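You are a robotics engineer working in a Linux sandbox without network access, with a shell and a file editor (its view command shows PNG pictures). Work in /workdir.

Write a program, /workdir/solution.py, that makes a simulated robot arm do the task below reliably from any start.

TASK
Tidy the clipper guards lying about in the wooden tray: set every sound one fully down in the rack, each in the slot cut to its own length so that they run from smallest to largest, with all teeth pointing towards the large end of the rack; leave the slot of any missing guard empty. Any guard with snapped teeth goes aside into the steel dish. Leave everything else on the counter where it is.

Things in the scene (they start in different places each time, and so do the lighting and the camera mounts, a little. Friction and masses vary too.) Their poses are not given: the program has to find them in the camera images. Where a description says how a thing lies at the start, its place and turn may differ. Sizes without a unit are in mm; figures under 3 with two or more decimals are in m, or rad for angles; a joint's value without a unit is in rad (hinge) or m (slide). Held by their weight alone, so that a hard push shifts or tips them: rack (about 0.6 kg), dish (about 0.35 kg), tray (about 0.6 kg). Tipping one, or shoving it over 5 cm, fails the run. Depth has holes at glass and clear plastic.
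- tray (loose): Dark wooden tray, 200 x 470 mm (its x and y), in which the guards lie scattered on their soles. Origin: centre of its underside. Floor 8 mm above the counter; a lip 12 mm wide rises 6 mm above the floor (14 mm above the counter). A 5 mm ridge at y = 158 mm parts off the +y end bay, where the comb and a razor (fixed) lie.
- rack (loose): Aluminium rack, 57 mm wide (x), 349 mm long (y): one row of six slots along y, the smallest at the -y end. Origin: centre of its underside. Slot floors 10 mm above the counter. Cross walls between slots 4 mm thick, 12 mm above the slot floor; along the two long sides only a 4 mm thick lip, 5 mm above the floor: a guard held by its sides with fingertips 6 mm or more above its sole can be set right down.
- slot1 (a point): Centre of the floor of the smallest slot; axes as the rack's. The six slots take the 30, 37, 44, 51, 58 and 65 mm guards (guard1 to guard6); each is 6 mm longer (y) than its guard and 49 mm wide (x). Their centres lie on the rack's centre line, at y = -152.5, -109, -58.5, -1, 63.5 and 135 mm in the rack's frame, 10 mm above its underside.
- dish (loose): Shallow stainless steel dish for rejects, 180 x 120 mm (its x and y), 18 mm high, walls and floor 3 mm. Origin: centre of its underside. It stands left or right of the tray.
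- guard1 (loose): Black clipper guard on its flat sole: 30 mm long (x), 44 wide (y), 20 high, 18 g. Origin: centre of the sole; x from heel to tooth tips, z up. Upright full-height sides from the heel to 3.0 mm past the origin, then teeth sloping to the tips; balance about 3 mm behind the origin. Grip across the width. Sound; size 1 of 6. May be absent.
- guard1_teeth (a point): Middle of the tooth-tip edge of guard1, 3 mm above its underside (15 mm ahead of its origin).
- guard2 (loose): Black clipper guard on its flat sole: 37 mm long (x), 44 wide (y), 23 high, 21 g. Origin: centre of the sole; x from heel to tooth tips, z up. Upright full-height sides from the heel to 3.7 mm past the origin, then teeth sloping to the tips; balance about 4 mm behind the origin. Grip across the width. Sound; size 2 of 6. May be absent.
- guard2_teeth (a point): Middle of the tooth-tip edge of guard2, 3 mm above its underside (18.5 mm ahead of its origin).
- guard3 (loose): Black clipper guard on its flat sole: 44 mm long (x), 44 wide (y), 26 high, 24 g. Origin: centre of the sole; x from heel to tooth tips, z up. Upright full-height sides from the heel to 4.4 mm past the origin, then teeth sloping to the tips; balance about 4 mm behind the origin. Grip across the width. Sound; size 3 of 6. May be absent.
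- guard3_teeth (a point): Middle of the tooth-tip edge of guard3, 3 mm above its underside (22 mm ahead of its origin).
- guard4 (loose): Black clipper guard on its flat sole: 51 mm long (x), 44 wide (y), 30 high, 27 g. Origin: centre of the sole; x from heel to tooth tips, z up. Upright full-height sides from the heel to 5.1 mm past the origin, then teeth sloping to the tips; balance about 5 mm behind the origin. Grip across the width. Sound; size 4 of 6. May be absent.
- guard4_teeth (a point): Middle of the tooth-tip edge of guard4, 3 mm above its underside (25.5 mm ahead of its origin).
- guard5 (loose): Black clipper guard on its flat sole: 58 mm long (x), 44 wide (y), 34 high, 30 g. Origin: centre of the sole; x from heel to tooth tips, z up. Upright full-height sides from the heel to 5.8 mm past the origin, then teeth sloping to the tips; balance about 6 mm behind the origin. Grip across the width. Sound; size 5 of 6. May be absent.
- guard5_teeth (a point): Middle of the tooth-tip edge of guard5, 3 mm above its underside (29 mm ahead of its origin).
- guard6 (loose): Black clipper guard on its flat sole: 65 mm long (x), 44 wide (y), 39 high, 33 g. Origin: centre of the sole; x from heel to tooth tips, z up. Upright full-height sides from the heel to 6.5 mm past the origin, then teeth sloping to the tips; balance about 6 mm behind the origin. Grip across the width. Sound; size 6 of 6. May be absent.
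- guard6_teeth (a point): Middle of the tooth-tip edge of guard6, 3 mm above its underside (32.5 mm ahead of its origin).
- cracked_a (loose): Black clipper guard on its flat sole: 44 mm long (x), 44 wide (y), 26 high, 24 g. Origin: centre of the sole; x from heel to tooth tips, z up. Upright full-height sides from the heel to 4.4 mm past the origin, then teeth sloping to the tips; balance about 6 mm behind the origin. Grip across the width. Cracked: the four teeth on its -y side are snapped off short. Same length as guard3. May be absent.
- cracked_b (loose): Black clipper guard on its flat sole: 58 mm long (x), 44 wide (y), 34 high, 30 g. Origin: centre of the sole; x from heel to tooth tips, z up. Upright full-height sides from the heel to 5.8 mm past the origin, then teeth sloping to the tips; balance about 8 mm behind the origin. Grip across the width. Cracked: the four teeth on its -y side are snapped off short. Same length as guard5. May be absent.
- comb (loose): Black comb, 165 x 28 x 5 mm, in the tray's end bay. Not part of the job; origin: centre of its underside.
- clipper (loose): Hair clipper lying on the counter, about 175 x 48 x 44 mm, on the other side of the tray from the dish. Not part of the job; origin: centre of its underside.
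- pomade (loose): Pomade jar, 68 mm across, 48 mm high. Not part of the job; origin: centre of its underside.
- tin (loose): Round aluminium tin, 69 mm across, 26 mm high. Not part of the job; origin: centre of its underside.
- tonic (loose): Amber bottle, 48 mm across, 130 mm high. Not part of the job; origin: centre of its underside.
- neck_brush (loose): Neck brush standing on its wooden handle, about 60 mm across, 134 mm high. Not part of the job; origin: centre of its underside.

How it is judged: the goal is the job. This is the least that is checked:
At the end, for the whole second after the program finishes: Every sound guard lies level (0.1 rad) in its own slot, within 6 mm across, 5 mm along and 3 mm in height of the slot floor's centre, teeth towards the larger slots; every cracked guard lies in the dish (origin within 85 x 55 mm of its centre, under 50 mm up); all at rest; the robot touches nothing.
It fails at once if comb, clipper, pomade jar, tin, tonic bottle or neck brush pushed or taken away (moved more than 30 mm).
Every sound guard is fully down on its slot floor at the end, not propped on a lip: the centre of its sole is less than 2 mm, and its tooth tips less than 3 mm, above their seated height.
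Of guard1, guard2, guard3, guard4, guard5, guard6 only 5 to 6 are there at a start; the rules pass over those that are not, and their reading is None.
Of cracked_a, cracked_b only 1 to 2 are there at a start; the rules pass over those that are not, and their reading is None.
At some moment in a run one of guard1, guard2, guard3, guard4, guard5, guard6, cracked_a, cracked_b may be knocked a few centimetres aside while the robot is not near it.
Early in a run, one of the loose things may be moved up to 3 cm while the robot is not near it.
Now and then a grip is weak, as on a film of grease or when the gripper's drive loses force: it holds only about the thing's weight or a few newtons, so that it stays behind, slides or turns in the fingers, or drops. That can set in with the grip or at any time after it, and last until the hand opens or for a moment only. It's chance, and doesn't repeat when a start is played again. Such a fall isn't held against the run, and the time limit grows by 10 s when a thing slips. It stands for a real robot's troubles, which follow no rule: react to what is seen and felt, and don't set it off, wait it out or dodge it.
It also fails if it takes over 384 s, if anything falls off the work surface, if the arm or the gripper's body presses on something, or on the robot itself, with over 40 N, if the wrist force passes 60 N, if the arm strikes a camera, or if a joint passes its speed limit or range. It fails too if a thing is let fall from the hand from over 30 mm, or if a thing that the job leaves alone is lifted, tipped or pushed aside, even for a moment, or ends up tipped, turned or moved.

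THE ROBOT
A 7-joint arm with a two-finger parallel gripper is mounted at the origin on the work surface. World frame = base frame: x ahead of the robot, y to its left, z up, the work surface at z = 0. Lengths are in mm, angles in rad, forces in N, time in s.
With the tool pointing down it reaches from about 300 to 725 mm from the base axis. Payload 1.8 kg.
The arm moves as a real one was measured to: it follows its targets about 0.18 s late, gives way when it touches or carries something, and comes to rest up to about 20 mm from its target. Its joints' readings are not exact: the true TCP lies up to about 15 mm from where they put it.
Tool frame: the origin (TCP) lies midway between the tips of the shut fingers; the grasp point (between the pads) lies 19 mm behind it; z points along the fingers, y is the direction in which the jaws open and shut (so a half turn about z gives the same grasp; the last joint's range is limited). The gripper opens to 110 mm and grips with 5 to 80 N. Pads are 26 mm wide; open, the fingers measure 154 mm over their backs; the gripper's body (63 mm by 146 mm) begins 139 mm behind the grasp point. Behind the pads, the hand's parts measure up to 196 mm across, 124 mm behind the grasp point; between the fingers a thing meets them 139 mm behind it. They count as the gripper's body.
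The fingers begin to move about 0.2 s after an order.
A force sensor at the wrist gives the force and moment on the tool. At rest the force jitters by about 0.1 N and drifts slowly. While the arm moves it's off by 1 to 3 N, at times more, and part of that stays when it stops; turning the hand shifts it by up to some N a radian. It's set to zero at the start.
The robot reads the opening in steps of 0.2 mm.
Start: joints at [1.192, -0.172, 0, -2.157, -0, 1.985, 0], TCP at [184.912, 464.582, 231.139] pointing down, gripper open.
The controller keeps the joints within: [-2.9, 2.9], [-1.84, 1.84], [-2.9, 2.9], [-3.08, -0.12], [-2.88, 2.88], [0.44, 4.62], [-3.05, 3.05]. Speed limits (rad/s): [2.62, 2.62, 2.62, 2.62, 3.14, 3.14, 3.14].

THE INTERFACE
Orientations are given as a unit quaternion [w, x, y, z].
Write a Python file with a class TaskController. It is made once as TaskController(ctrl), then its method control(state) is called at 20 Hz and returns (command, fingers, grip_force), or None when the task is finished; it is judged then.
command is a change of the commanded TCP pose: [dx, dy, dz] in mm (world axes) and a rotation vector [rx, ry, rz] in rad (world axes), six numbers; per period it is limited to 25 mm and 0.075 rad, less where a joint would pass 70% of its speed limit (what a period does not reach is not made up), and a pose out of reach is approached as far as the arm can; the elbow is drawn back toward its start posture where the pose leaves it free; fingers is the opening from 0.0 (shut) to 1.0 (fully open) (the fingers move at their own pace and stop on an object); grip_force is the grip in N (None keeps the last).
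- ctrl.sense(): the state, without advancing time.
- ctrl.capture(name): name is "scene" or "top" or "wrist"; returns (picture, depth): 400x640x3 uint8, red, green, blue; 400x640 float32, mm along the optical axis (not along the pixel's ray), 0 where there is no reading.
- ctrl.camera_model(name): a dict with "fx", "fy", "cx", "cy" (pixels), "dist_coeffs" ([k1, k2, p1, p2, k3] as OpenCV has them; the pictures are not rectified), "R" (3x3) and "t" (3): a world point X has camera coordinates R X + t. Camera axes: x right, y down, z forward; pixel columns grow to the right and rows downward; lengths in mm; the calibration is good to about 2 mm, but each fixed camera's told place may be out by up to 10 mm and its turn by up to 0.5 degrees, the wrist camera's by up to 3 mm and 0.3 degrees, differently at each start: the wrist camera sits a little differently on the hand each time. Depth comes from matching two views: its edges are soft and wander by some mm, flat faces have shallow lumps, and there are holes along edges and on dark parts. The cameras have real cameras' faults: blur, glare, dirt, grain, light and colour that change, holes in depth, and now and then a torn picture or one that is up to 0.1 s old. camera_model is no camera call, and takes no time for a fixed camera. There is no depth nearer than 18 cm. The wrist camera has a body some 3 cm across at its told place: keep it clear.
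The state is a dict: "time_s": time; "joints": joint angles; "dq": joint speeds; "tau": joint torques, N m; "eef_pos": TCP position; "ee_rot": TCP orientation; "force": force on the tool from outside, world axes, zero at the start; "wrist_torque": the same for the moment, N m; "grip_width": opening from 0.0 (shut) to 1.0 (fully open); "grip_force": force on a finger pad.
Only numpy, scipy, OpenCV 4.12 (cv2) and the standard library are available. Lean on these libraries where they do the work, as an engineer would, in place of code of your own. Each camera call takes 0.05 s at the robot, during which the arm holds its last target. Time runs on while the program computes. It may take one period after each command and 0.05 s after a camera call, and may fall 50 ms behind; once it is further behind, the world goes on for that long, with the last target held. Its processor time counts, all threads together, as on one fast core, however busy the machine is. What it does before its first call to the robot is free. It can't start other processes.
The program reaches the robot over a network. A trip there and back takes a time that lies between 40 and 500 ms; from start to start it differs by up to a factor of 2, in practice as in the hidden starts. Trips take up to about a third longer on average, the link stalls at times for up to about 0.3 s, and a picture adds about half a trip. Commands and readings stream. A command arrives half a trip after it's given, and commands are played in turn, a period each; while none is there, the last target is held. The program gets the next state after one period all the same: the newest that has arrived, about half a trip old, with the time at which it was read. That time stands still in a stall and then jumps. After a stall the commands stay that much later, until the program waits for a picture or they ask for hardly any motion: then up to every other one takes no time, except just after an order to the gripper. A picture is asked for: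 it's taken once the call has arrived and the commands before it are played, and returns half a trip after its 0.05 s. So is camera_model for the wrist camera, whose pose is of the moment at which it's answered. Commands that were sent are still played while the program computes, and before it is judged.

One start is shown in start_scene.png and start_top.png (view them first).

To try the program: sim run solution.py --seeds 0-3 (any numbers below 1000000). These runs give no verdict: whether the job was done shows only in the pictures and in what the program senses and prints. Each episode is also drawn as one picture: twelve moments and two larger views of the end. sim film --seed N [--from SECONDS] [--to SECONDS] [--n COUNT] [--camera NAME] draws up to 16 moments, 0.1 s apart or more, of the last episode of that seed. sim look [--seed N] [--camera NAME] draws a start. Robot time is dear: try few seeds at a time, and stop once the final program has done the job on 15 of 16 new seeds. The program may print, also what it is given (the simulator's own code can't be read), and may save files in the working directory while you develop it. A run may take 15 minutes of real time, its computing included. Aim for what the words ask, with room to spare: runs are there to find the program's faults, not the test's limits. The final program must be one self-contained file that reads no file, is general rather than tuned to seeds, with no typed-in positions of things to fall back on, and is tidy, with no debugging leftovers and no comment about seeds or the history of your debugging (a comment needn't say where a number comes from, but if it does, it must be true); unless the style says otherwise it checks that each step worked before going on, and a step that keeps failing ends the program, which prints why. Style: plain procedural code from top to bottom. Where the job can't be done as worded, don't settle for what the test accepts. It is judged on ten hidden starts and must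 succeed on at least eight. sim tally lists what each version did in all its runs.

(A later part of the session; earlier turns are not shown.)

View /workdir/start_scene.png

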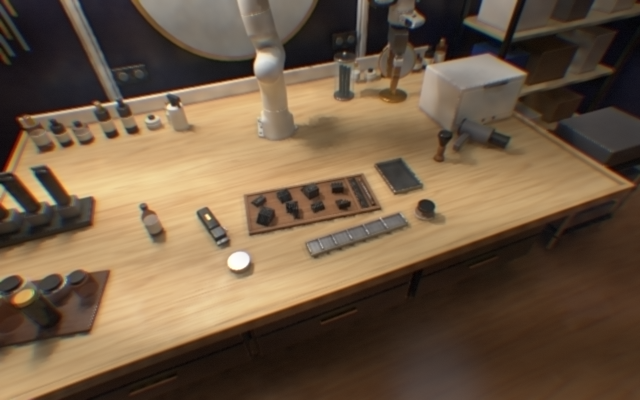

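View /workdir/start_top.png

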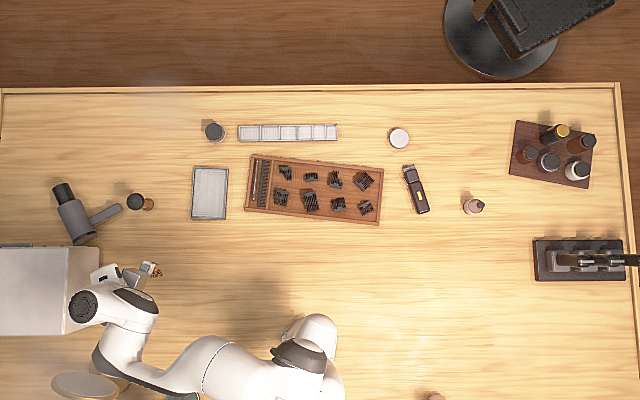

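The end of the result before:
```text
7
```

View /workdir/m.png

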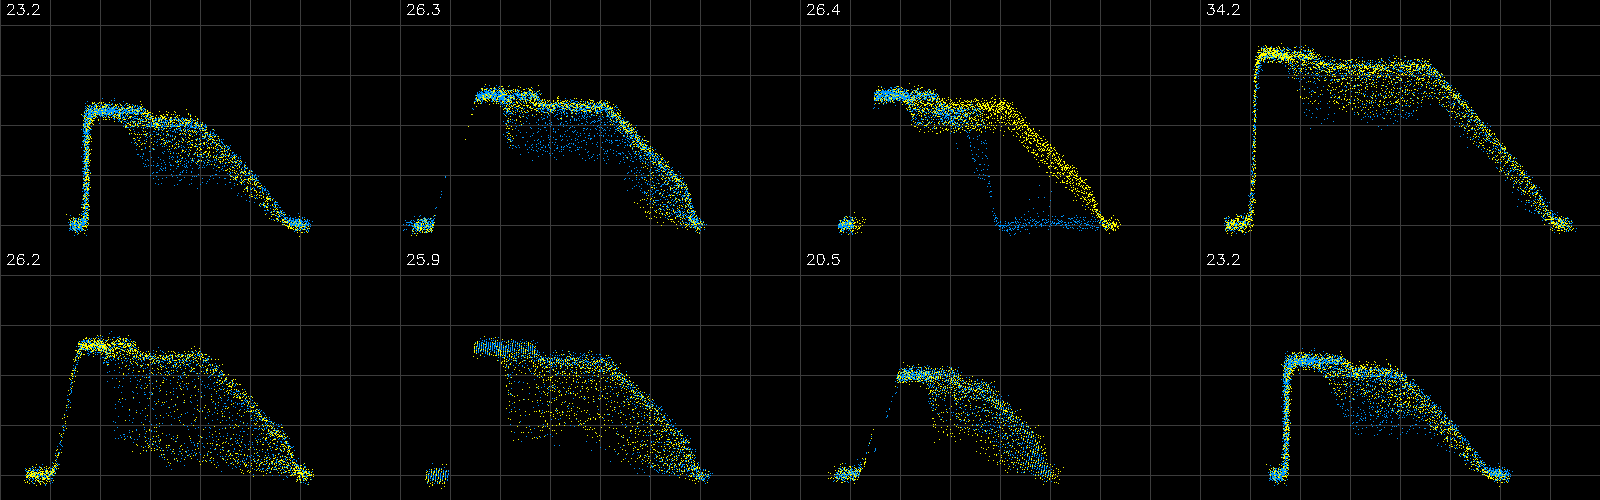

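```bash
cd /workdir; cat > solution.py <<'E'
"""Sort the clipper guards from the tray into the rack, and the cracked ones into the dish.

Everything is measured in the wrist camera's depth pictures. Each picture is levelled on the
counter and tied to the fingertips, so that errors of the joint readings and of the camera's
mount drop out. Functions that move the robot are generators, yielding one command a period.
Lengths are in mm, angles in rad, forces in N.
"""
from types import SimpleNamespace as Record

import cv2
import numpy as np
from scipy import ndimage, optimize
from scipy.spatial.transform import Rotation

cv2.setNumThreads(1)

# ---------------------------------------------------------------- the things

WIDTH = 44.0
HEEL = 13.0                                      # length of a guard's solid heel block
SIZES = [(30, 20), (37, 23), (44, 26), (51, 30), (58, 34), (65, 39)]
SLOT_Y = [-152.5, -109.0, -58.5, -1.0, 63.5, 135.0]
TRAY_FLOOR, RACK_FLOOR, DISH_FLOOR = 8.0, 10.0, 3.0
WALL_TOP = 22.0
DISH_SPOTS = {44: 38.0, 58: -32.0}               # x in the dish, by the cracked guard's length

# ---------------------------------------------------------------- the robot

PERIOD = 0.05
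FULL_OPEN = 110.0
GRIP_FORCE = 25.0
PAD_HALF = 13.0
FINGER_TAPER = 0.45                              # thickness gained per mm above the tip
TIP_ABOVE_SOLE = 10.0
CARRY_Z = 60.0                                   # a carried guard's underside
HOVER_Z = 72.0                                   # the fingertips, looking at a guard
YAW_RANGE = 2.6                                  # of the hand, about the arm's direction
LINKS = [(0, 333, 0), (0, 0, -1), (0, 316, 1), (82.5, 0, 1), (-82.5, 384, -1), (0, 0, 1), (88, 0, 1)]
FLANGE, TOOL = 107.0, 348.3                      # along the last joint's axis
JOINT_STIFFNESS = np.diag([40.0, 30, 50, 25, 35, 25, 10])
FLANGE_STIFFNESS = np.diag([400.0, 400, 400, 15, 15, 15])
JOINT_FRICTION = 0.92 * np.array([1.15, 1.19, 1.0, 0.82, 0.5, 0.6, 0.47])
FRICTION_TURN = 0.0004 * np.array([1, 1, 1.5, 2, 3, 3, 3])
SAG_FORCE = 1.5
ELBOW_PULL = 0.03
TO_SI = np.array([1e-3, 1e-3, 1e-3, 1, 1, 1])
TRACK_NONE, TRACK_ALL, TRACK_LEVEL = np.zeros(6), np.ones(6), np.array([1, 1, 0, 1, 1, 1])

# ---------------------------------------------------------------- limits of the work

CELL = 3.0                                       # of the height map
MAP_ORIGIN, MAP_SHAPE = np.array([180.0, -660.0]), (230, 440)
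GOOD_FIT, FAIR_FIT = 0.62, 0.45
MAX_SETBACKS = 8
TIME_LIMIT = 384.0

bot = Record()
scene = Record()


class Setback(Exception):
    """A step did not work; the scene is looked over again."""


class GiveUp(Exception):
    """The job cannot go on."""


def say(text):
    print(f"{bot.state['time_s']:6.1f} s  {text}")


# ================================================================ geometry

def turn(vector):
    return cv2.Rodrigues(np.asarray(vector, float))[0]


def turn_vector(R):
    return Rotation.from_matrix(R).as_rotvec()


def about_z(angle):
    return turn([0, 0, angle])


def wrap(angle):
    return (angle + np.pi) % (2 * np.pi) - np.pi


def heading(vector):
    return np.arctan2(vector[1], vector[0])


def pointing_down(yaw):
    return about_z(yaw) @ np.diag([1.0, -1, -1])


def to_local(pose, xy):
    """World xy into the frame of a thing that stands at pose = (x, y, yaw)."""
    return (np.asarray(xy)[..., :2] - pose[:2]) @ about_z(pose[2])[:2, :2]


def to_world(pose, xy):
    return np.asarray(xy) @ about_z(pose[2])[:2, :2].T + pose[:2]


def pose_change(p_to, R_to, p_from, R_from):
    return np.r_[p_to - p_from, turn_vector(R_to @ R_from.T)]


# ================================================================ models

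def box_planes(low, high):
    return np.vstack([np.c_[np.eye(3), high], np.c_[-np.eye(3), -np.array(low, float)]])


def guard_kind(name, size, cracked):
    """A guard as convex parts (rows n, d with n.x <= d), its teeth merged into wedges."""
    length, height = SIZES[size]
    half, side, knee, tip = length / 2, WIDTH / 2, length / 10, 5.0
    normal = np.array([height - 2 - tip, 0, half - knee])
    normal /= np.linalg.norm(normal)
    wedge = box_planes([-half, 0 if cracked else -side, 0], [half, side, height - 2])
    parts = [box_planes([-half, -side, 0], [HEEL - half, side, height]),
             np.vstack([wedge, np.r_[normal, normal @ [half, 0, tip]]])]
    if cracked:
        parts.append(box_planes([-half, -side, 0], [-0.05 * length, 0, height - 4]))
    outline = [(-half, 0), (half, 0), (half, tip), (knee, height - 2), (-half, height)]
    return Record(name=name, size=size, cracked=cracked, length=length, height=height,
                  parts=[part.astype(np.float32) for part in parts], slope=np.arctan2(normal[0], normal[2]),
                  corners=np.array([(x, y, z) for x, z in outline for y in (-side, side)]),
                  middle=np.array([-knee, 0, 0.45 * height]))


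KINDS = [guard_kind(f"guard{i + 1}", i, False) for i in range(6)]
KINDS += [guard_kind("cracked_a", 2, True), guard_kind("cracked_b", 4, True)]


def fixture(name, size, floor, raised, angles):
    """A thing's height picture at 0.5 mm, with a margin of counter; raised: (x0, x1, y0, y1, z)."""
    half = np.array(size) / 2
    x, y = np.meshgrid(*[np.arange(-h - 12, h + 12.1, 0.5) for h in half], indexing="ij")
    heights = np.zeros(x.shape, np.float32)
    for x0, x1, y0, y1, z in [(-half[0], half[0], -half[1], half[1], floor)] + raised:
        cover = (np.clip((np.minimum(x - x0, x1 - x) + 0.25) * 2, 0, 1)
                 * np.clip((np.minimum(y - y0, y1 - y) + 0.25) * 2, 0, 1))
        heights += cover * (z - heights)
    return Record(name=name, half=half, heights=heights, floor=floor, angles=angles, pose=None)


def make_fixtures():
    fan = np.radians(np.arange(-30, 31, 3))
    both_ways = np.r_[fan, fan + np.pi]
    ends = [y - length / 2 - 5 for y, (length, _) in zip(SLOT_Y, SIZES)] + [172.5]
    walls = [(-28.5, 28.5, y - 2, y + 2, WALL_TOP) for y in ends]
    scene.rack = fixture("rack", (57, 349), 15, [(-24.5, 24.5, -174.5, 174.5, RACK_FLOOR)] + walls, both_ways)
    scene.tray = fixture("tray", (200, 470), 14, [(-88, 88, -223, 223, TRAY_FLOOR), (-88, 88, 155.5, 160.5, 13)], fan)
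    scene.dish = fixture("dish", (180, 120), 18, [(-87, 87, -57, 57, DISH_FLOOR)], fan)


def within(thing, xy, margin=0.0):
    return (np.abs(to_local(thing.pose, xy)) < thing.half + margin).all(-1)


def floor_at(xy):
    for thing, floor in ((scene.rack, RACK_FLOOR), (scene.tray, TRAY_FLOOR), (scene.dish, DISH_FLOOR)):
        if within(thing, xy):
            return floor
    return 0.0


# ================================================================ moving the arm

def jacobians(joints):
    """The Jacobians of the TCP and of the flange, in m and rad."""
    R, p, axes, origins = np.eye(3), np.zeros(3), [], []
    for (a, d, twist), angle in zip(LINKS, joints):
        R = R @ turn([twist * np.pi / 2, 0, 0])
        p = p + R @ [a, 0, d]
        R = R @ about_z(angle)
        axes.append(R[:, 2])
        origins.append(p)
    axes, origins = np.array(axes), np.array(origins)
    return [np.vstack([np.cross(axes, p + R[:, 2] * reach - origins).T / 1000, axes.T]) for reach in (TOOL, FLANGE)]


def read_pose(state):
    return np.array(state["eef_pos"], float), Rotation.from_quat(state["ee_rot"], scalar_first=True).as_matrix()


def opening():
    return bot.state["grip_width"] * FULL_OPEN


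def goal_as_read():
    """The goal, which is kept in the levelled frame, in terms of the robot's own readings."""
    return bot.p + [0, 0, bot.counter_z], bot.levelling.T @ turn(bot.lean) @ pointing_down(bot.yaw)


def pose_error():
    return pose_change(*goal_as_read(), *read_pose(bot.state))


def step(track=TRACK_NONE):
    """One period towards the goal, with the joints' friction made up for.

    Each joint sticks until its spring overcomes its friction, so the target is led by that
    torque in the direction in which the joint last had to move. What error is left is
    integrated away along the axes given by track.
    """
    joints = np.asarray(bot.state["joints"])
    if bot.state["time_s"] > bot.last_reading:
        bot.last_reading = bot.state["time_s"]
        cap = np.repeat([3.0, 0.02], 3)
        bot.trim += track * np.repeat([0.9, 0.5], 3) * PERIOD * np.clip(pose_error(), -cap, cap)
    p, R = goal_as_read()
    p, R = p + bot.trim[:3], turn(bot.trim[3:]) @ R

    J, J_flange = jacobians(joints)
    inverse = np.linalg.pinv(J)
    elbow_drift = -ELBOW_PULL * joints[2] * (np.eye(7) - inverse @ J)[:, 2]
    wanted = inverse @ (pose_change(p, R, *bot.aimed) * TO_SI) + elbow_drift
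    bot.aimed = p, R
    bot.sliding = np.clip(bot.sliding + wanted / FRICTION_TURN, -1, 1)
    stiffness = JOINT_STIFFNESS + J_flange.T @ FLANGE_STIFFNESS @ J_flange
    lead = J @ np.linalg.solve(stiffness, JOINT_FRICTION * bot.sliding + SAG_FORCE * J[2]) / TO_SI

    command = pose_change(p + lead[:3], turn(lead[3:]) @ R, *bot.sent)
    command /= max(1, np.linalg.norm(command[:3]) / 23, np.linalg.norm(command[3:]) / 0.072,
                   np.abs(inverse @ (command * TO_SI)).max() / 0.08)
    bot.sent = bot.sent[0] + command[:3], turn(command[3:]) @ bot.sent[1]
    yield command, bot.fingers / FULL_OPEN, GRIP_FORCE


def wait(seconds, track=TRACK_NONE):
    for _ in range(round(seconds / PERIOD)):
        yield from step(track)


def move(p, yaw=None, lean=None, speed=300.0, track=TRACK_NONE, stop=None):
    """Move the goal smoothly; speed is the peak. Returns False if stop() cut the move short."""
    start = np.r_[bot.p, bot.yaw, bot.lean]
    way = np.r_[p, bot.yaw if yaw is None else yaw, bot.lean if lean is None else lean] - start
    distance, angle = np.linalg.norm(way[:3]), np.linalg.norm(way[3:])
    seconds = np.pi / 2 * max(distance / speed, angle / 1.4, np.sqrt(distance / 500))
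    count = int(seconds / PERIOD) + 2
    for i in range(1, count + 1):
        now = start + way * (1 - np.cos(np.pi * i / count)) / 2
        bot.p, bot.yaw, bot.lean = now[:3], now[3], now[4:]
        yield from step(track)
        if stop and stop():
            return False
    return True


def settle(tolerance, z_tolerance=2.5, patience=2.5):
    """Let the arm catch up, then steer it until it rests at the goal. Returns whether it does."""
    yield from wait(bot.lag)
    close = 0
    for _ in range(round(patience / PERIOD)):
        error = pose_error()
        near = np.hypot(*error[:2]) < tolerance and abs(error[2]) < z_tolerance
        close = close + 1 if near and np.linalg.norm(error[3:]) < 0.025 else 0
        if close == 3:
            return True
        yield from step(TRACK_ALL)
    return False


def rise(z, speed=150.0):
    if bot.p[2] < z:
        yield from move([*bot.p[:2], z], speed=speed)


def lower(z, speed, force_limit):
    """Go straight down, stopping on a force. Returns how far above z the hand came to rest."""
    unloaded = bot.state["force"][2]

    def pressed():
        return bot.state["force"][2] - unloaded > force_limit

    yield from move([*bot.p[:2], z], speed=speed, track=TRACK_LEVEL, stop=pressed)
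    for _ in range(round(bot.lag / PERIOD)):
        if pressed():
            break
        yield from step(TRACK_LEVEL)
    reached = bot.p[2] - pose_error()[2]
    if pressed():
        bot.p = np.r_[bot.p[:2], max(bot.p[2], reached - 1)]
    return reached - z


def set_fingers(width):
    """Order an opening and wait until the fingers have got there, or have stopped on something."""
    bot.fingers = width
    before, recent = opening(), []
    for _ in range(round(2.5 / PERIOD)):
        yield from step()
        if not recent or bot.state["time_s"] > recent[-1][0]:
            recent.append((bot.state["time_s"], opening()))
        stopped = len(recent) > 4 and abs(recent[-1][1] - recent[-5][1]) < 0.5 and abs(opening() - before) > 2
        if stopped or abs(opening() - width) < 1.5:
            break


def reachable_yaw(yaw, xy):
    """The same yaw, counted from the arm's direction at xy."""
    return heading(xy) + wrap(yaw - heading(xy))


# ================================================================ pictures

def start_camera():
    """Note the wrist camera's rays and told mount, and how late the robot answers."""
    before = bot.ctrl.sense()["time_s"]
    model = bot.ctrl.camera_model("wrist")
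    bot.state = bot.ctrl.sense()
    bot.lag = float(np.clip(bot.state["time_s"] - before, 0.1, 0.5)) + 0.45
    p, R = read_pose(bot.state)
    R_camera = np.array(model["R"]).T
    bot.mount_R, bot.mount_p = R.T @ R_camera, R.T @ (-R_camera @ model["t"] - p)
    bot.focal = model["fx"]
    K = np.array([[model["fx"], 0, model["cx"]], [0, model["fy"], model["cy"]], [0, 0, 1]])
    pixels = np.dstack(np.meshgrid(np.arange(640.0), np.arange(400.0))).reshape(-1, 1, 2)
    flat = cv2.undistortPoints(pixels, K, np.array(model["dist_coeffs"], float)).reshape(400, 640, 2)
    bot.rays = cv2.transform(np.dstack([flat, np.ones((400, 640))]).astype(np.float32), bot.mount_R)
    bot.fingertip_readings, bot.fingertip_offset = [], np.zeros(3)


def read_fingertips(points, width):
    """Where the wide-open fingers' TCP appears in the told tool frame, or None."""
    found = []
    for side in (-1, 1):
        x, y, z = points[points[:, 1] * side > 0].T
        pad = (np.abs(x) < 7) & (z > -30) & (z < -12) & (np.abs(y * side - width / 2) < 6)
        if pad.sum() < 60:
            return None
        pad_y = np.median(y[pad])
        flank = (x > 5) & (z > -25) & (z < -12) & (np.abs((y - pad_y) * side - 6) < 2)
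        face = (np.abs(x) < 7) & (np.abs(y - pad_y) < 1.5) & (z > -25)
        if flank.sum() < 10:
            return None
        found.append([np.median(x[flank]) - 11.2, pad_y, np.percentile(z[face], 95) + 3.5])
    return np.mean(found, 0)


def fit_counter(points, valid):
    """The counter's slope and its height at x = y = 0, from the flat patches in view, or None."""
    def blocks(image):
        return cv2.resize(image, (80, 50), interpolation=cv2.INTER_AREA)

    share = blocks(valid.astype(np.float32))
    grid = blocks(points * valid[..., None]) / np.maximum(share, 1e-3)[..., None]
    step_size = cv2.morphologyEx(grid[..., 2], cv2.MORPH_GRADIENT, np.ones((3, 3)))
    spacing = 8 * np.abs(np.median(grid[..., 2][share > 0.8]) + TOOL - 125) / bot.focal if (share > 0.8).any() else 0
    labels, count = ndimage.label((share > 0.8) & (step_size < 1.2 + 0.2 * spacing))
    patches = [grid[labels == i] for i in np.nonzero(np.bincount(labels.ravel())[1:] >= 25)[0] + 1]
    patches = [patch for patch in patches if -25 < patch[:, 2].mean() + bot.read_z - bot.counter_z < 25]
    if not patches:
        return None
    centred = np.vstack([patch - patch.mean(0) for patch in patches]).astype(float)
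    slope = np.linalg.lstsq(centred[:, :2], centred[:, 2], rcond=None)[0]
    levels = np.array([np.median(patch[:, 2] - patch[:, :2] @ slope) for patch in patches])
    sizes = np.array([len(patch) for patch in patches])
    if not bot.levelled:
        return slope, levels[sizes.argmax()]
    for height in (0.0, TRAY_FLOOR):
        likely = np.abs(levels - height + bot.read_z - bot.counter_z) < 4
        if likely.any():
            lowest = likely & (levels < levels[likely].min() + 1.2)
            return slope, np.average(levels[lowest], weights=sizes[lowest]) - height
    return None


def make_view(depth, state):
    """Turn a depth picture into points in the levelled frame, in which the counter is z = 0."""
    p, R = read_pose(state)
    width = state["grip_width"] * FULL_OPEN
    seen = depth > 0
    in_tool = bot.rays * depth[..., None] + bot.mount_p.astype(np.float32)
    if width > FULL_OPEN - 1 and p[2] > 150:
        reading = read_fingertips(in_tool[seen & (in_tool[..., 2] < 15)], width)
        if reading is not None:
            bot.fingertip_readings.append(reading)
            bot.fingertip_offset = np.median(bot.fingertip_readings, 0)
    in_tool -= bot.fingertip_offset.astype(np.float32)
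    finger = seen & (in_tool[..., 2] < 4) & (np.abs(in_tool[..., 0]) < 17) & (np.abs(in_tool[..., 1]) > width / 2 - 1.5)
    clear = cv2.dilate(finger.astype(np.uint8), np.ones((7, 7))) == 0

    bot.read_z = p[2]
    counter = fit_counter(cv2.transform(in_tool, R), seen & clear)
    if counter is None or np.hypot(*counter[0]) > 0.07:
        return None
    slope, level = counter
    bot.levelled = True
    bot.levelling, bot.counter_z = turn([-slope[1], slope[0], 0]), p[2] + level
    p, R = p - [0, 0, bot.counter_z], bot.levelling @ R

    # A closing bridges the gaps between the teeth, as the guards' models do.
    size = 2 * round(2.2 * bot.focal / (p[2] + 195)) + 1
    closed = cv2.morphologyEx(cv2.medianBlur(np.where(seen & clear, depth, np.float32(5000)), 3),
                              cv2.MORPH_CLOSE ^ 1, cv2.getStructuringElement(cv2.MORPH_ELLIPSE, (size, size)))
    return Record(p=p, R=R, eye=p + R @ (bot.mount_p - bot.fingertip_offset), rays=cv2.transform(bot.rays, R),
                  points=cv2.transform(in_tool, np.c_[R, p]), valid=seen & clear,
                  closed=closed, closed_valid=(closed < 2000) & clear)


def look():
    """Take a levelled view with the arm at rest."""
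    for _ in range(4):
        depth = bot.ctrl.capture("wrist")[1]
        bot.state = bot.ctrl.sense()
        p, R = goal_as_read()
        view = None if np.abs(bot.state["dq"]).max() > 0.25 else make_view(depth, bot.state)
        if view is not None:
            # The new levelling must not move the arm.
            R = bot.levelling @ R
            bot.p, bot.lean = p - [0, 0, bot.counter_z], turn_vector(R @ pointing_down(bot.yaw).T)
            return view
        yield from wait(0.2)
    raise Setback("the counter cannot be made out in the wrist camera's pictures")


# ================================================================ finding tray, rack and dish

def height_map(views):
    """Heights on a grid (NaN where unseen), each cell from the view most nearly above it."""
    heights, nearest = np.full(MAP_SHAPE, np.nan, np.float32), np.full(MAP_SHAPE, np.inf)
    centres = np.dstack(np.indices(MAP_SHAPE)) * CELL + MAP_ORIGIN
    for view in views:
        points = view.points[view.valid & (view.points[..., 2] < view.p[2] - 45)]
        cells = np.rint((points[:, :2] - MAP_ORIGIN) / CELL).astype(int)
        inside = ((cells >= 0) & (cells < MAP_SHAPE)).all(1)
        index = np.ravel_multi_index(cells[inside].T, MAP_SHAPE)
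        count = np.bincount(index, minlength=heights.size).reshape(MAP_SHAPE)
        total = np.bincount(index, points[inside, 2], heights.size).reshape(MAP_SHAPE)
        distance = np.linalg.norm(centres - view.eye[:2], axis=2)
        better = (count >= 2) & (distance < nearest)
        heights[better], nearest[better] = total[better] / count[better], distance[better]
    return heights


def search_fixture(thing, heights):
    """The pose at which the thing best matches the height map; near its last pose, if it has one."""
    known = (~np.isnan(heights)).astype(np.float32)
    h = cv2.GaussianBlur(np.clip(np.nan_to_num(heights), -10, 24), (0, 0), 0.8)
    h = h / np.maximum(cv2.GaussianBlur(known, (0, 0), 0.8), 1e-3) * known
    model = cv2.GaussianBlur(thing.heights, (0, 0), 6)
    centres = np.dstack(np.indices(MAP_SHAPE)) * CELL + MAP_ORIGIN
    allowed, angles, coverage = np.linalg.norm(centres, axis=2) < 790, thing.angles, 0.6
    if thing.pose is not None:
        allowed = np.linalg.norm(centres - thing.pose[:2], axis=2) < 50
        angles, coverage = thing.pose[2] + np.radians(np.arange(-9, 10, 3)), 0.3
    best = (np.inf, None)
    for angle in angles:
        reach = np.ceil(np.abs(about_z(angle)[:2, :2]) @ (thing.half + 12) / CELL).astype(int)
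        grid = (np.dstack(np.indices(2 * reach + 1)) - reach) * CELL
        index = (to_local([0, 0, angle], grid) + thing.half + 12) * 2
        template = ndimage.map_coordinates(model, np.moveaxis(index, 2, 0), order=1, cval=-1.0)
        mask = (template >= 0).astype(np.float32)
        template *= mask
        area, hh, ht, tt = [cv2.filter2D(image, -1, kernel, borderType=cv2.BORDER_CONSTANT) for image, kernel in
                            ((known, mask), (h * h, mask), (h, template), (known, template * template))]
        misfit = np.where(allowed & (area > coverage * mask.sum()), (hh - 2 * ht + tt) / np.maximum(tt, 1), np.inf)
        cell = np.unravel_index(misfit.argmin(), MAP_SHAPE)
        if misfit[cell] < best[0]:
            best = (misfit[cell], np.r_[centres[cell], angle])
    if best[0] > 0.6:
        raise Setback(f"the {thing.name} was not found")
    return best[1]


def refine_fixture(thing, view):
    """Fit the thing's pose to one view. Returns False, and keeps the old pose, if it does not fit."""
    points = view.points[::2, ::2][view.valid[::2, ::2]]
    points = points[within(thing, points, 9) & (points[:, 2] < thing.heights.max() + 2)].astype(float)
    if len(points) < 400:
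        return False
    points = points[::len(points) // 5000 + 1]
    pivot = points[:, :2].mean(0)

    def moved(x):
        return np.r_[pivot + x[:2] + about_z(x[2] / 100)[:2, :2] @ (thing.pose[:2] - pivot), thing.pose[2] + x[2] / 100]

    def model_heights(x, model):
        index = (to_local(moved(x), points) + thing.half + 12) * 2
        return ndimage.map_coordinates(model, index.T, order=1, output=float)

    x = np.zeros(3)
    for blur, scale in ((7, 3.0), (2.2, 1.5)):
        model = cv2.GaussianBlur(thing.heights, (0, 0), blur)
        x = optimize.least_squares(lambda x: np.r_[model_heights(x, model) - points[:, 2], 0.3 * x], x,
                                   loss="cauchy", f_scale=scale, max_nfev=15, xtol=1e-3, ftol=1e-4).x
    expected = model_heights(x, model)
    walls = expected > thing.heights.max() - 6
    if walls.sum() < 15 or np.median(points[walls, 2] - expected[walls]) < -4.5:
        return False
    if np.median(np.abs(points[:, 2] - expected)) > 1.5:
        return False
    thing.pose = moved(x)
    return True


# ================================================================ finding guards

def sample_rays(view, centre, radius, count):
    """Up to count of the view's rays that pass near centre, with what they hit."""
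    towards = centre - view.eye
    distance = np.linalg.norm(towards)
    along = cv2.transform(view.rays, towards[None] / distance)
    index = np.flatnonzero(view.closed_valid & (along > bot.ray_lengths * np.cos(np.arcsin(radius / distance))))
    index = np.random.default_rng(0).permutation(index)[:count]
    rays, depth = view.rays.reshape(-1, 3)[index], view.closed.ravel()[index]
    points = view.eye + rays * depth[:, None]
    raised = np.clip((points[:, 2] - floor_at(centre) - 2) / 3, 0, 1).astype(np.float32)
    return Record(eye=view.eye, rays=np.ascontiguousarray(rays.T), depth=depth, points=points, raised=raised)


def render(kind, p, R, sample):
    """The depth at which each ray meets the guard; infinite for a miss."""
    eye, rays = (R.T @ (sample.eye - p)).astype(np.float32), R.T.astype(np.float32) @ sample.rays
    depth = np.float32(np.inf)
    for planes in kind.parts:
        rate = planes[:, :3] @ rays
        t = (planes[:, 3] - planes[:, :3] @ eye)[:, None] / (rate + np.float32(1e-12))
        facing = rate < 0
        enter, leave = np.where(facing, t, -np.inf).max(0), np.where(facing, np.inf, t).min(0)
        depth = np.minimum(depth, np.where(enter < leave, enter, np.inf))
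    return depth


def agreement(kind, p, R, sample):
    """Rays that end on the guard count for it, rays that pass through it count against it."""
    depth = render(kind, p, R, sample)
    hit = depth < np.inf
    beyond = (sample.depth[hit] - depth[hit]) / 4
    return float((sample.raised[hit] * np.maximum(1 - beyond ** 2, 0) - np.clip(beyond - 1, 0, 1)).sum()), hit.sum()


def fit_guard(kind, p, R, sample, freedom, spread, tries):
    """Improve a guard's pose along the rows of freedom (shift, turn about the guard's middle)."""
    middle = p + R @ kind.middle

    def pose(x):
        change = x @ freedom
        R_new = turn(change[3:] / 25) @ R
        return middle + change[:3] - R_new @ kind.middle, R_new

    simplex = np.vstack([np.zeros(len(freedom)), spread * np.eye(len(freedom))])
    x = optimize.minimize(lambda x: -agreement(kind, *pose(x), sample)[0], simplex[0], method="Nelder-Mead",
                          options=dict(initial_simplex=simplex, maxfev=tries, xatol=spread / 12, fatol=np.inf)).x
    p, R = pose(x)
    score, hits = agreement(kind, p, R, sample)
    return Record(kind=kind, p=p, R=R, score=score, quality=score / max(hits, 30), middle=p + R @ kind.middle)


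SLIDING, FREE = np.eye(6)[[0, 1, 5]], np.eye(6)


def guesses(kinds, faces, centre, top, sample):
    """Poses of these kinds, lying on these faces, that reach up to top; the likeliest first."""
    floor, found = floor_at(centre), []
    for kind in kinds:
        for face in faces(kind):
            heights = kind.corners @ face[2]
            if not -3 < top - np.ptp(heights) - floor < 22:
                continue
            for yaw in np.arange(16) * np.pi / 8:
                R = about_z(yaw) @ face
                p = np.r_[centre[:2] - R[:2] @ kind.middle, top - heights.max()]
                found.append((agreement(kind, p, R, sample)[0], kind, p, R))
    return [guess[1:] for guess in sorted(found, key=lambda guess: -guess[0])]


def resting_faces(kind):
    pitches = [0, 0.35, -0.35, -np.pi / 2, np.pi, np.pi - kind.slope]
    return [turn([0, pitch, 0]) for pitch in pitches] + [turn([roll, 0, 0]) for roll in (0.3, -0.3, np.pi / 2, -np.pi / 2)]


def identify(view, xy):
    """The kind and pose of the guard at xy, or None if nothing there looks like one."""
    centre = np.r_[xy[:2], 25.0]
    wide = sample_rays(view, centre, 60, 5000)
    high = wide.points[(wide.points[:, 2] > floor_at(xy) + 14) & (wide.points[:, 2] < 90)]
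    for _ in range(3):
        near = high[np.linalg.norm(high[:, :2] - centre[:2], axis=1) < 33]
        if len(near) < 30:
            return None
        centre[:2] = near[:, :2].mean(0)
    top, floor = np.percentile(near[:, 2], 93) - 0.4, floor_at(centre)
    rough, fine = sample_rays(view, centre, 54, 900), sample_rays(view, centre, 54, 4500)

    def polish(guard, freedom):
        return fit_guard(guard.kind, guard.p, guard.R, fine, freedom, 1.5, 35 * len(freedom))

    def best_of(fits):
        return max(fits, key=lambda fit: fit.score, default=None)

    upright = []
    for kind in KINDS:
        if abs(top - floor - kind.height) < 2.5:
            starts = guesses([kind], lambda kind: [np.eye(3)], centre, floor + kind.height, rough)[:3]
            upright.append(polish(best_of(fit_guard(*start, rough, SLIDING, 4, 45) for start in starts), SLIDING))
    guard = best_of(upright)
    if guard is None or guard.quality < GOOD_FIT + 0.1:
        starts = guesses(KINDS, resting_faces, centre, top, rough)[:14]
        fits = sorted((fit_guard(*start, rough, FREE, 4, 130) for start in starts), key=lambda fit: -fit.score)
        tumbled = best_of(polish(fit, FREE) for fit in fits[:3])
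        if tumbled is not None:
            others = [fit_guard(kind, tumbled.middle - tumbled.R @ kind.middle, tumbled.R, fine, FREE, 2, 150)
                      for kind in KINDS if abs(kind.size - tumbled.kind.size) <= 1]
            tumbled = best_of(others)
            if guard is None or tumbled.score > 1.08 * guard.score:
                guard = tumbled
    return guard if guard is not None and guard.quality > FAIR_FIT else None


def held_guard(view, kind, expected):
    """The held guard's pose in the tool frame. The pads leave it free only to slide and pitch."""
    p, R = view.p + view.R @ expected.p, view.R @ expected.R
    sample = sample_rays(view, p + R @ kind.middle, 55, 4500)
    freedom = np.array([np.r_[view.R[:, 0], 0, 0, 0], np.r_[view.R[:, 2], 0, 0, 0], np.r_[0, 0, 0, view.R[:, 1]]])
    guard = fit_guard(kind, p, R, sample, freedom, 2, 90)
    if guard.quality < GOOD_FIT:
        for pitch in (-1.4, -0.9, -0.45, 0, 0.45, 0.9, 1.4):
            R_turned = turn(pitch * view.R[:, 1]) @ R
            p_turned = view.p + R_turned @ R.T @ (p - view.p) + 4 * view.R[:, 2]
            other = fit_guard(kind, p_turned, R_turned, sample, freedom, 5, 80)
            guard = other if other.score > guard.score else guard
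    if guard.quality < FAIR_FIT:
        return None
    return Record(p=view.R.T @ (guard.p - view.p), R=view.R.T @ guard.R, quality=guard.quality)


def slot_centre(kind):
    return np.r_[to_world(scene.rack.pose, [0, SLOT_Y[kind.size]]), RACK_FLOOR]


def is_home(guard):
    """Whether a cracked guard lies in the dish, or a sound one is seated in its slot."""
    if guard.kind.cracked:
        return bool(within(scene.dish, guard.p, -12)) and guard.p[2] < 42
    R = about_z(-scene.rack.pose[2] - np.pi / 2) @ guard.R
    offset = np.abs(about_z(-scene.rack.pose[2]) @ (guard.p - slot_centre(guard.kind)))
    return bool((offset < [4.5, 4.5, 2.0]).all() and R[0, 0] > 0.97 and abs(R[2, 0]) < 0.11 and abs(R[2, 1]) < 0.06)


def take_stock(views, heights):
    """All guards in the views, each marked with whether it is where it belongs."""
    centres = np.dstack(np.indices(MAP_SHAPE)) * CELL + MAP_ORIGIN
    on_fixture = within(scene.tray, centres, 5) | within(scene.rack, centres, 15) | within(scene.dish, centres, 5)
    area = cv2.fillConvexPoly(np.zeros(MAP_SHAPE, np.uint8), cv2.convexHull(cv2.findNonZero(on_fixture.astype(np.uint8))), 1)
    area = ndimage.binary_dilation(area, iterations=15)
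    filled = ndimage.grey_closing(np.nan_to_num(heights), size=2)
    floors = np.where(within(scene.rack, centres, 6), RACK_FLOOR, np.where(within(scene.tray, centres), TRAY_FLOOR, 0))
    raised = ndimage.binary_opening(filled > floors + 14.5, np.ones((4, 4)))
    labels, count = ndimage.label(raised)
    guards, doubts = [], 0
    for label in range(1, count + 1):
        blob = labels == label
        ours = on_fixture[blob].mean() > 0.3
        if not ours and (area[blob].mean() < 0.5 or blob.sum() * CELL ** 2 > 3000 or filled[blob].max() > 75):
            continue
        while blob.sum() >= 25:
            depth_inside = ndimage.distance_transform_edt(blob)
            xy = centres[np.unravel_index(depth_inside.argmax(), MAP_SHAPE)]
            view = max(views, key=lambda view: visibility(view, xy))
            guard = identify(view, xy)
            blob &= np.linalg.norm(centres - xy, axis=2) > 25
            if guard is None or (not ours and guard.quality < GOOD_FIT):
                doubts += ours
                continue
            local = (np.dstack([centres, filled]) - guard.p) @ guard.R
            blob &= (np.abs(local[..., :2]) > [guard.kind.length / 2 + 8, WIDTH / 2 + 8]).any(2)
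            if all(np.linalg.norm(other.middle - guard.middle) > 18 for other in guards):
                if within(scene.rack, guard.p, 10):
                    refine_fixture(scene.rack, view)
                guard.home = is_home(guard)
                guards.append(guard)
    return guards, doubts


def visibility(view, xy):
    """How much of the ground round xy a view shows, with a slight preference for looking straight down."""
    points = view.points[::4, ::4][view.valid[::4, ::4]]
    count = (np.linalg.norm(points[:, :2] - xy, axis=1) < 45).sum()
    return count * (1 - np.linalg.norm(view.eye[:2] - xy) / 1000)


def survey():
    """Look over the arm's reach, or over the things once they are known. Returns the guards."""
    things = scene.tray, scene.rack, scene.dish
    if scene.surveyed:
        corners = np.vstack([to_world(thing.pose, thing.half * [[1, 1], [1, -1], [-1, 1], [-1, -1]]) for thing in things])
        low, high = corners.min(0), corners.max(0)
        stops = np.linspace(high[1] - 130, low[1] + 25, int(np.ceil((high[1] - low[1] - 155) / 170)) + 1)
        x, z = (low[0] + high[0]) / 2, 210.0
    else:
        stops, x, z = np.linspace(400, -440, 5), 520.0, 310.0
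    if abs(stops[-1] - bot.p[1]) < abs(stops[0] - bot.p[1]):
        stops = stops[::-1]
    bot.fingers = FULL_OPEN
    yield from rise(160)
    views = []
    for y in stops:
        yield from move([min(x, np.sqrt(690 ** 2 - y ** 2)), y, z], np.pi / 2, np.zeros(3), speed=380)
        yield from wait(0.5)
        views.append((yield from look()))
    heights = height_map(views)
    for thing in things:
        thing.pose = search_fixture(thing, heights)
        refine_fixture(thing, max(views, key=lambda view: visibility(view, thing.pose[:2])))
    scene.surveyed = True
    return take_stock(views, heights)


# ================================================================ picking up

def grasp_pose(guard, flipped):
    """The TCP's place and yaw for a grip across the width, at the guard's balance."""
    kind = guard.kind
    along = HEEL - kind.length / 2 if kind.cracked else max(-kind.length / 10, PAD_HALF - kind.length / 2)
    return guard.p + guard.R @ [along, 0, TIP_ABOVE_SOLE], heading(guard.R[:, 1]) - np.pi / 2 + np.pi * flipped


def choose_flip(guard):
    """Of the two ways round to hold a guard, the one that needs the least turning of the hand."""
    def cost(flipped):
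        p, yaw = grasp_pose(guard, flipped)
        yaw = reachable_yaw(yaw, p)
        final = scene.dish.pose[2] if guard.kind.cracked else scene.rack.pose[2] + np.pi / 2 + np.pi * flipped
        return abs(yaw - bot.yaw) + abs(reachable_yaw(final, p) - yaw) + 100 * (abs(yaw - heading(p)) > YAW_RANGE)

    return min((False, True), key=cost)


def finger_room(view, p, yaw, gap, width):
    """How far the nearest thing is from the backs of fingers opened to gap round a guard of this width."""
    x, y, z = ((view.points[::2, ::2][view.valid[::2, ::2]] - p) @ about_z(yaw)).T
    beside = (np.abs(x) < PAD_HALF + 2) & (np.abs(y) > width / 2 + 4) & (z > -1.5) & (z < 45)
    room = np.sort(np.abs(y[beside]) - gap / 2 - 2 - FINGER_TAPER * np.maximum(z[beside], 0))
    return room[12] if len(room) > 12 else np.inf


def pick_up(guard, last_resort):
    """Look closely at a guard, grip it and lift it. Returns it with its pose in the hand, or None if it is hemmed in."""
    bot.fingers = FULL_OPEN
    for _ in range(4):
        flipped = choose_flip(guard)
        p, yaw = grasp_pose(guard, flipped)
        yield from move([*p[:2], HOVER_Z], reachable_yaw(yaw, p), np.zeros(3))
        yield from wait(0.6)
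        view = yield from look()
        seen = identify(view, guard.middle)
        if seen is None:
            continue
        guard.__dict__.update(vars(seen))
        p, yaw = min((grasp_pose(guard, flipped) for flipped in (False, True)), key=lambda pose: abs(wrap(pose[1] - bot.yaw)))
        if np.linalg.norm(p[:2] - bot.p[:2]) < 15 and abs(wrap(yaw - bot.yaw)) < 0.3:
            break
    else:
        raise Setback(f"{guard.kind.name} is not to be seen where it was")
    yaw = bot.yaw + wrap(yaw - bot.yaw)
    say(f"picking up {guard.kind.name}, fit {guard.quality:.2f}")

    for gap in (62, 56, 51):
        room = finger_room(view, p, yaw, gap, WIDTH)
        if room > 2:
            break
    if room < 0 and not last_resort:
        return None
    bot.fingers = gap
    top = (guard.p + guard.kind.corners @ guard.R.T)[:, 2].max()
    yield from move([*p[:2], top + 6], yaw, np.zeros(3), speed=100)
    yield from settle(1.5)
    if (yield from lower(p[2], 45, 7)) > 4:
        raise Setback(f"the fingers met something on the way down to {guard.kind.name}")
    yield from settle(1.5, 1.0, patience=1.0) if abs(pose_error()[2]) > 1 else ()
    hand_p, hand_R = bot.p - pose_error()[:3], pointing_down(bot.yaw)
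    yield from set_fingers(0)
    if abs(opening() - WIDTH) > 5:
        raise Setback(f"the fingers closed to {opening():.0f} mm on {guard.kind.name}")
    bot.grip = opening()
    held = Record(p=hand_R.T @ (guard.p - hand_p) * [1, 0, 1], R=hand_R.T @ guard.R)
    yield from rise(CARRY_Z + TIP_ABOVE_SOLE, speed=110)
    yield from wait(0.15)
    return held


# ================================================================ putting down

def lost():
    return opening() < bot.grip - 6


def check_grip(kind):
    if lost():
        raise Setback(f"{kind.name} slipped out of the fingers")


def hand_pose_for(held, p, yaw):
    """The hand's place, yaw and lean that stand the held guard level at p, teeth towards yaw."""
    R = about_z(yaw) @ held.R.T
    hand_yaw = reachable_yaw(heading(R[:, 1]) + np.pi / 2, p)
    return p - R @ held.p, hand_yaw, turn_vector(R @ pointing_down(hand_yaw).T)


def measure_hold(kind, held):
    """A view, and the held guard's pose in the hand as it shows there."""
    for _ in range(3):
        view = yield from look()
        check_grip(kind)
        measured = held_guard(view, kind, held)
        if measured is not None:
            return view, measured
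    raise Setback(f"{kind.name} cannot be made out in the fingers")


def find_again(thing, kind):
    """Rise until the thing can be seen whole, for when it is no longer where it was."""
    yield from rise(190)
    yield from wait(0.6)
    view = yield from look()
    check_grip(kind)
    thing.pose = search_fixture(thing, height_map([view]))
    refine_fixture(thing, view)


def let_go(gap=58):
    yield from set_fingers(gap)
    yield from rise(HOVER_Z, speed=110)
    bot.fingers = FULL_OPEN


def carry_over(thing, target, kind, held):
    """Carry the guard to above target(), which is in the thing. Returns its pose in the hand."""
    for _ in range(3):
        xy, yaw = target()
        yield from move(*hand_pose_for(held, np.r_[xy[:2], CARRY_Z], yaw), speed=260, stop=lost)
        yield from wait(0.6)
        view, held = yield from measure_hold(kind, held)
        if refine_fixture(thing, view):
            return held
        yield from find_again(thing, kind)
    raise Setback(f"the {thing.name} cannot be made out under the hand")


def put_in_rack(kind, held):
    def target():
        return slot_centre(kind), scene.rack.pose[2] + np.pi / 2

    def pose_at(z):
        return hand_pose_for(held, np.r_[target()[0][:2], z], target()[1])

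    held = yield from carry_over(scene.rack, target, kind, held)
    for _ in range(3):
        yield from move(*pose_at(WALL_TOP + 7), speed=60)
        yield from settle(1.5, patience=1.0)
        view, held = yield from measure_hold(kind, held)
        refine_fixture(scene.rack, view)
        yield from move(*pose_at(WALL_TOP + 5), speed=30)
        yield from settle(0.8)
        short = yield from lower(pose_at(RACK_FLOOR)[0][2] - 1.5, 22, 5)
        check_grip(kind)
        if short < 4:
            break
        say(f"{kind.name} stopped {short - 1.5:.1f} mm above the slot's floor")
    else:
        raise Setback(f"{kind.name} does not go down into its slot")
    yield from let_go()


def put_in_dish(kind, held):
    def target():
        yaw = scene.dish.pose[2]
        teeth = (pointing_down(bot.yaw) @ held.R)[:, 0]
        options = [y for y in (yaw, yaw + np.pi)]
        xy = to_world(scene.dish.pose, [DISH_SPOTS[kind.length], 0])
        return xy, min(options, key=lambda y: abs(hand_pose_for(held, np.r_[xy, 0], y)[1] - heading(xy)))

    held = yield from carry_over(scene.dish, target, kind, held)
    xy, yaw = target()
    yield from move(*hand_pose_for(held, np.r_[xy, 26], yaw), speed=80)
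    yield from wait(0.4)
    yield from lower(hand_pose_for(held, np.r_[xy, DISH_FLOOR], yaw)[0][2] - 1, 30, 5)
    yield from let_go()


def check_placed(guard):
    """Look at the guard that was just let go."""
    yield from wait(0.6)
    view = yield from look()
    refine_fixture(scene.dish if guard.kind.cracked else scene.rack, view)
    seen = identify(view, bot.p)
    if seen is None or not is_home(seen):
        raise Setback(f"{guard.kind.name} does not lie as it should")
    say(f"{seen.kind.name} is in place")


def back_off():
    """After a setback, put down whatever is still held and get clear."""
    if bot.fingers == 0 and opening() > 10:
        yield from wait(bot.lag)
        yield from lower(floor_at(bot.p) + TIP_ABOVE_SOLE, 25, 4)
    yield from let_go(max(bot.fingers, 58))


# ================================================================ the job

def tidy(guards):
    """Put away the guards that are not in place, those on the rack first."""
    waiting = sorted((guard for guard in guards if not guard.home),
                     key=lambda guard: abs(to_local(scene.rack.pose, guard.p)[0]))
    passed_over = 0
    while waiting:
        guard = waiting.pop(0)
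        held = yield from pick_up(guard, last_resort=passed_over > len(waiting))
        if held is None:
            waiting.append(guard)
            passed_over += 1
            continue
        passed_over = 0
        yield from (put_in_dish if guard.kind.cracked else put_in_rack)(guard.kind, held)
        yield from check_placed(guard)


def job():
    make_fixtures()
    scene.surveyed = False
    p, R = read_pose(bot.state)
    bot.p, bot.yaw, bot.lean = p, heading(R[:, 0]), np.zeros(3)
    bot.sent = bot.aimed = p, R
    bot.trim, bot.sliding, bot.last_reading = np.zeros(6), np.zeros(7), -1.0
    bot.levelled, bot.levelling, bot.counter_z = False, np.eye(3), 0.0
    bot.fingers = FULL_OPEN
    start_camera()
    bot.ray_lengths = np.linalg.norm(bot.rays, axis=2)

    for _ in range(MAX_SETBACKS + 2):
        try:
            guards, doubts = yield from survey()
            say("seen: " + ", ".join(guard.kind.name + (" (in place)" if guard.home else "") for guard in guards))
            if all(guard.home for guard in guards):
                say("done")
                return
            yield from tidy(guards)
        except Setback as setback:
            say(setback)
            yield from back_off()
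    say("giving up: too many steps failed")


class TaskController:
    def __init__(self, ctrl):
        bot.ctrl = ctrl
        self.commands = job()

    def control(self, state):
        bot.state = state
        return next(self.commands, None)
E
cat > off.py <<'E'
import sys,time,pickle
import solution as S
from u import *
class C:
    def __init__(s,x): s.x=x
    def sense(s): return s.x[4]
    def camera_model(s,n): return s.x[3]
def init(x):
    b=S.bot; b.ctrl=C(x); S.make_fixtures(); S.start_camera(); b.ray_lengths=np.linalg.norm(b.rays,axis=2); b.levelled,b.levelling,b.counter_z=False,np.eye(3),0.
if __name__=='__main__':
  for s in (2,3,6):
    log,sh=pickle.load(open(f'd/e2_{s}.pkl','rb')); init(sh[0]); V=[]
    t=time.time()
    for x in sh[1:13]:
        v=S.make_view(x[2],x[4]); V.append(v); print('cz',round(S.bot.counter_z,2),S.turn_vector(S.bot.levelling)[:2],end=' | ')
    print('\nt/view',(time.time()-t)/12,S.bot.fingertip_offset); t=time.time()
    H=S.height_map(V[:5]); print('map',time.time()-t); t=time.time()
    for th in (S.scene.tray,S.scene.rack,S.scene.dish):
        th.pose=S.search_fixture(th,H); p=th.pose; ok=S.refine_fixture(th,max(V[:5],key=lambda v:S.visibility(v,th.pose[:2]))); print(th.name,p,ok,th.pose,time.time()-t); t=time.time()
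    G,d=S.take_stock(V[:5],H); print('stock',time.time()-t,d)
    for g in G:
        print(g.kind.name,g.p,round(S.heading(g.R[:,0]),3),round(g.R[2,2],3),round(g.quality,2))
        for v in V[5:9]:
            if S.visibility(v,g.p[:2])>400:
                t=time.time(); h=S.identify(v,g.middle); print('     ',h and (h.kind.name,h.p,round(S.heading(h.R[:,0]),3).item(),round(h.R[2,2],3).item(),round(h.quality,2).item()),round(time.time()-t,2))
    for v in V[9:12]: t=time.time(); print(S.refine_fixture(S.scene.rack,v),S.scene.rack.pose,time.time()-t)
    cv2.imwrite(f'h{s}.png',cm(H,-5,45))
E
export OMP_NUM_THREADS=1 OPENBLAS_NUM_THREADS=1; python3 off.py
```

```text
cz 4.96 [0.009 0.03 ] | cz 3.16 [0.018 0.026] | cz 3.23 [0.025 0.018] | cz 4.15 [0.028 0.01 ] | cz 5.98 [0.026 0.002] | cz 4.24 [0.024 0.012] | cz 4.19 [0.021 0.018] | cz 4.42 [0.02  0.018] | cz 4.48 [0.023 0.013] | cz 5.61 [0.025 0.017] | cz 6.0 [0.021 0.014] | cz 5.79 [0.023 0.012] | 
t/view 0.08714546759923299 [-2.027  1.285  0.324]
map 0.3307363986968994
tray [ 483.    -129.      -0.157] True [ 483.463 -132.216   -0.126] 1.9944305419921875
rack [708.      9.     -0.105] True [708.184   7.963  -0.072] 4.095232725143433
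dish [ 528.    -483.      -0.105] True [ 527.274 -482.437   -0.114] 2.199639320373535
stock 7.02466344833374 0
guard1 [ 434.163 -209.075   21.32 ] -0.376 -0.876 0.75
guard3 [ 447.488 -111.025    6.309] -0.103 0.999 0.76
      ('guard5', array([ 444.74 , -109.815,    8.   ]), -0.08, 1.0, 0.85) 0.17
      ('guard5', array([ 448.749, -108.551,    8.   ]), -0.093, 1.0, 0.9) 0.14
guard5 [456.283 -15.119   0.023] -2.989 0.996 0.68
      ('guard4', array([456.429, -12.931,   8.   ]), -3.007, 1.0, 0.77) 0.06
      ('guard4', array([459.017, -12.06 ,   8.   ]), -2.997, 1.0, 0.74) 0.07
      ('guard4', array([457.723, -10.551,   8.   ]), -2.998, 1.0, 0.85) 0.06
guard3 [ 504.698 -302.779    2.984] -0.672 0.996 0.65
cracked_a [ 513.298 -224.535    5.232] -3.037 1.0 0.52
      ('cracked_a', array([ 516.699, -221.194,    8.   ]), -2.953, 1.0, 0.59) 1.0
      ('cracked_a', array([ 519.077, -218.11 ,    8.   ]), -2.956, 1.0, 0.68) 1.09
guard2 [539.173 -30.087   5.807] 2.768 0.997 0.81
      ('guard2', array([541.004, -27.499,   5.945]), 2.772, 0.999, 0.83) 1.02
      ('guard2', array([543.719, -26.668,   8.   ]), 2.772, 1.0, 0.81) 0.06
      ('guard2', array([544.456, -24.553,   8.   ]), 2.778, 1.0, 0.8) 0.07
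      ('guard2', array([542.46 , -25.197,   8.   ]), 2.763, 1.0, 0.84) 0.1
True [708.077  11.006  -0.061] 0.048529624938964844
True [709.917  13.576  -0.062] 0.04965949058532715
True [708.697  11.988  -0.06 ] 0.04211997985839844
cz 5.12 [0.01  0.025] | cz 3.79 [0.019 0.021] | cz 3.78 [0.025 0.013] | cz 4.6 [0.029 0.005] | cz 6.09 [ 0.028 -0.002] | cz 3.74 [0.026 0.008] | cz 3.66 [0.022 0.013] | cz 3.73 [0.016 0.017] | cz 3.85 [0.018 0.012] | cz 4.87 [0.027 0.013] | cz 5.27 [0.019 0.019] | cz 5.01 [0.022 0.017] | 
t/view 0.018395145734151203 [ 0.651  0.643 -3.078]
map 0.12618422508239746
tray [477.    -42.     -0.157] True [475.213 -45.006  -0.136] 2.2418689727783203
rack [693.      3.     -0.052] True [694.422   1.733  -0.057] 3.6741554737091064
dish [ 519. -381.    0.] True [ 519.694 -379.15    -0.01 ] 2.139683485031128
stock 6.866778135299683 1
cracked_a [ 422.427 -120.077    4.843] 2.887 0.999 0.55
      ('cracked_a', array([ 423.434, -119.605,    6.789]), 2.92, 1.0, 0.68) 1.36
guard6 [446.708  73.977   1.664] -2.855 0.99 0.5
      ('guard6', array([450.65 ,  74.552,   6.331]), -2.811, 1.0, 0.76) 1.11
      ('guard6', array([452.21 ,  75.647,   8.   ]), -2.802, 1.0, 0.77) 0.07
guard5 [ 496.319 -227.726    5.329] -0.411 1.0 0.81
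      ('guard5', array([ 500.738, -224.634,    8.   ]), -0.392, 1.0, 0.81) 0.15
      ('guard5', array([ 502.79 , -221.958,    8.   ]), -0.408, 1.0, 0.9) 0.16
guard4 [524.59  -34.554   0.447] -0.816 0.996 0.69
      ('guard3', array([522.616, -30.771,   8.   ]), -0.781, 1.0, 0.76) 0.18
      ('guard3', array([526.498, -29.839,   8.   ]), -0.769, 1.0, 0.79) 0.16
      ('guard3', array([527.509, -27.427,   8.   ]), -0.789, 1.0, 0.9) 0.15
      ('guard3', array([524.485, -28.005,   8.   ]), -0.775, 1.0, 0.84) 0.15
guard3 [ 502.992 -133.538   24.146] -3.012 -0.893 0.58
      ('guard4', array([ 511.461, -130.161,    8.   ]), -3.032, 1.0, 0.77) 0.08
      ('guard4', array([ 513.095, -127.415,    8.   ]), -3.041, 1.0, 0.77) 0.07
True [694.721   4.268  -0.043] 0.04654240608215332
True [696.97    7.076  -0.043] 0.04481697082519531
True [695.558   4.571  -0.043] 0.043607234954833984
cz 5.9 [0.011 0.026] | cz 4.53 [0.02  0.022] | cz 4.46 [0.026 0.015] | cz 5.46 [0.029 0.006] | cz 6.56 [ 0.027 -0.001] | cz 4.43 [0.026 0.009] | cz 4.32 [0.022 0.014] | cz 4.38 [0.016 0.016] | cz 4.48 [0.019 0.012] | cz 5.58 [0.027 0.014] | cz 5.93 [0.019 0.019] | cz 5.7 [0.022 0.016] | 
t/view 0.01709848642349243 [ 0.059  1.444 -3.07 ]
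map 0.10508537292480469
tray [ 480.    -126.      -0.209] True [ 479.583 -126.993   -0.198] 2.136859655380249
rack [714.     -3.     -0.052] True [714.64   -1.896  -0.028] 3.8452064990997314
dish [ 468.    -489.       0.105] True [ 468.066 -486.771    0.096] 2.406690835952759
stock 8.272478342056274 0
guard3 [ 423.205 -203.793    8.074] 0.487 0.999 0.79
cracked_a [ 399.985 -282.954    6.449] -2.829 1.0 0.67
guard4 [461.27  -20.624   5.93 ] 2.825 0.999 0.79
      ('guard4', array([460.467, -18.353,   5.818]), 2.832, 1.0, 0.7) 1.53
      ('guard4', array([463.983, -17.685,   8.   ]), 2.85, 1.0, 0.82) 0.09
      ('guard4', array([462.297, -16.899,   8.   ]), 2.84, 1.0, 0.84) 0.12
guard6 [ 506.57  -212.841    5.719] 2.699 1.0 0.85
      ('guard6', array([ 510.473, -211.085,    8.   ]), 2.695, 1.0, 0.82) 0.09
      ('guard6', array([ 512.623, -208.74 ,    8.   ]), 2.711, 1.0, 0.86) 0.1
guard3 [ 526.017 -116.902    2.609] -0.689 0.998 0.69
      ('guard3', array([ 526.321, -113.203,    8.   ]), -0.694, 1.0, 0.75) 0.16
      ('guard3', array([ 530.832, -112.108,    8.   ]), -0.708, 1.0, 0.82) 0.2
      ('guard3', array([ 532.292, -110.274,    8.   ]), -0.684, 1.0, 0.89) 0.2
      ('guard3', array([ 528.939, -111.146,    8.   ]), -0.701, 1.0, 0.89) 0.22
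guard2 [547.61  -37.185   5.546] -3.028 0.999 0.79
      ('guard2', array([546.642, -34.401,   5.585]), -2.956, 0.999, 0.72) 1.29
      ('guard2', array([549.313, -33.413,   8.   ]), -2.952, 1.0, 0.77) 0.1
      ('guard2', array([550.28 , -31.265,   8.   ]), -2.966, 1.0, 0.8) 0.09
      ('guard2', array([547.722, -32.283,   8.   ]), -2.962, 1.0, 0.84) 0.08
True [714.381   0.274  -0.018] 0.0459742546081543
True [716.874   3.251  -0.019] 0.05639505386352539
True [715.327   0.7    -0.017] 0.053426265716552734
```

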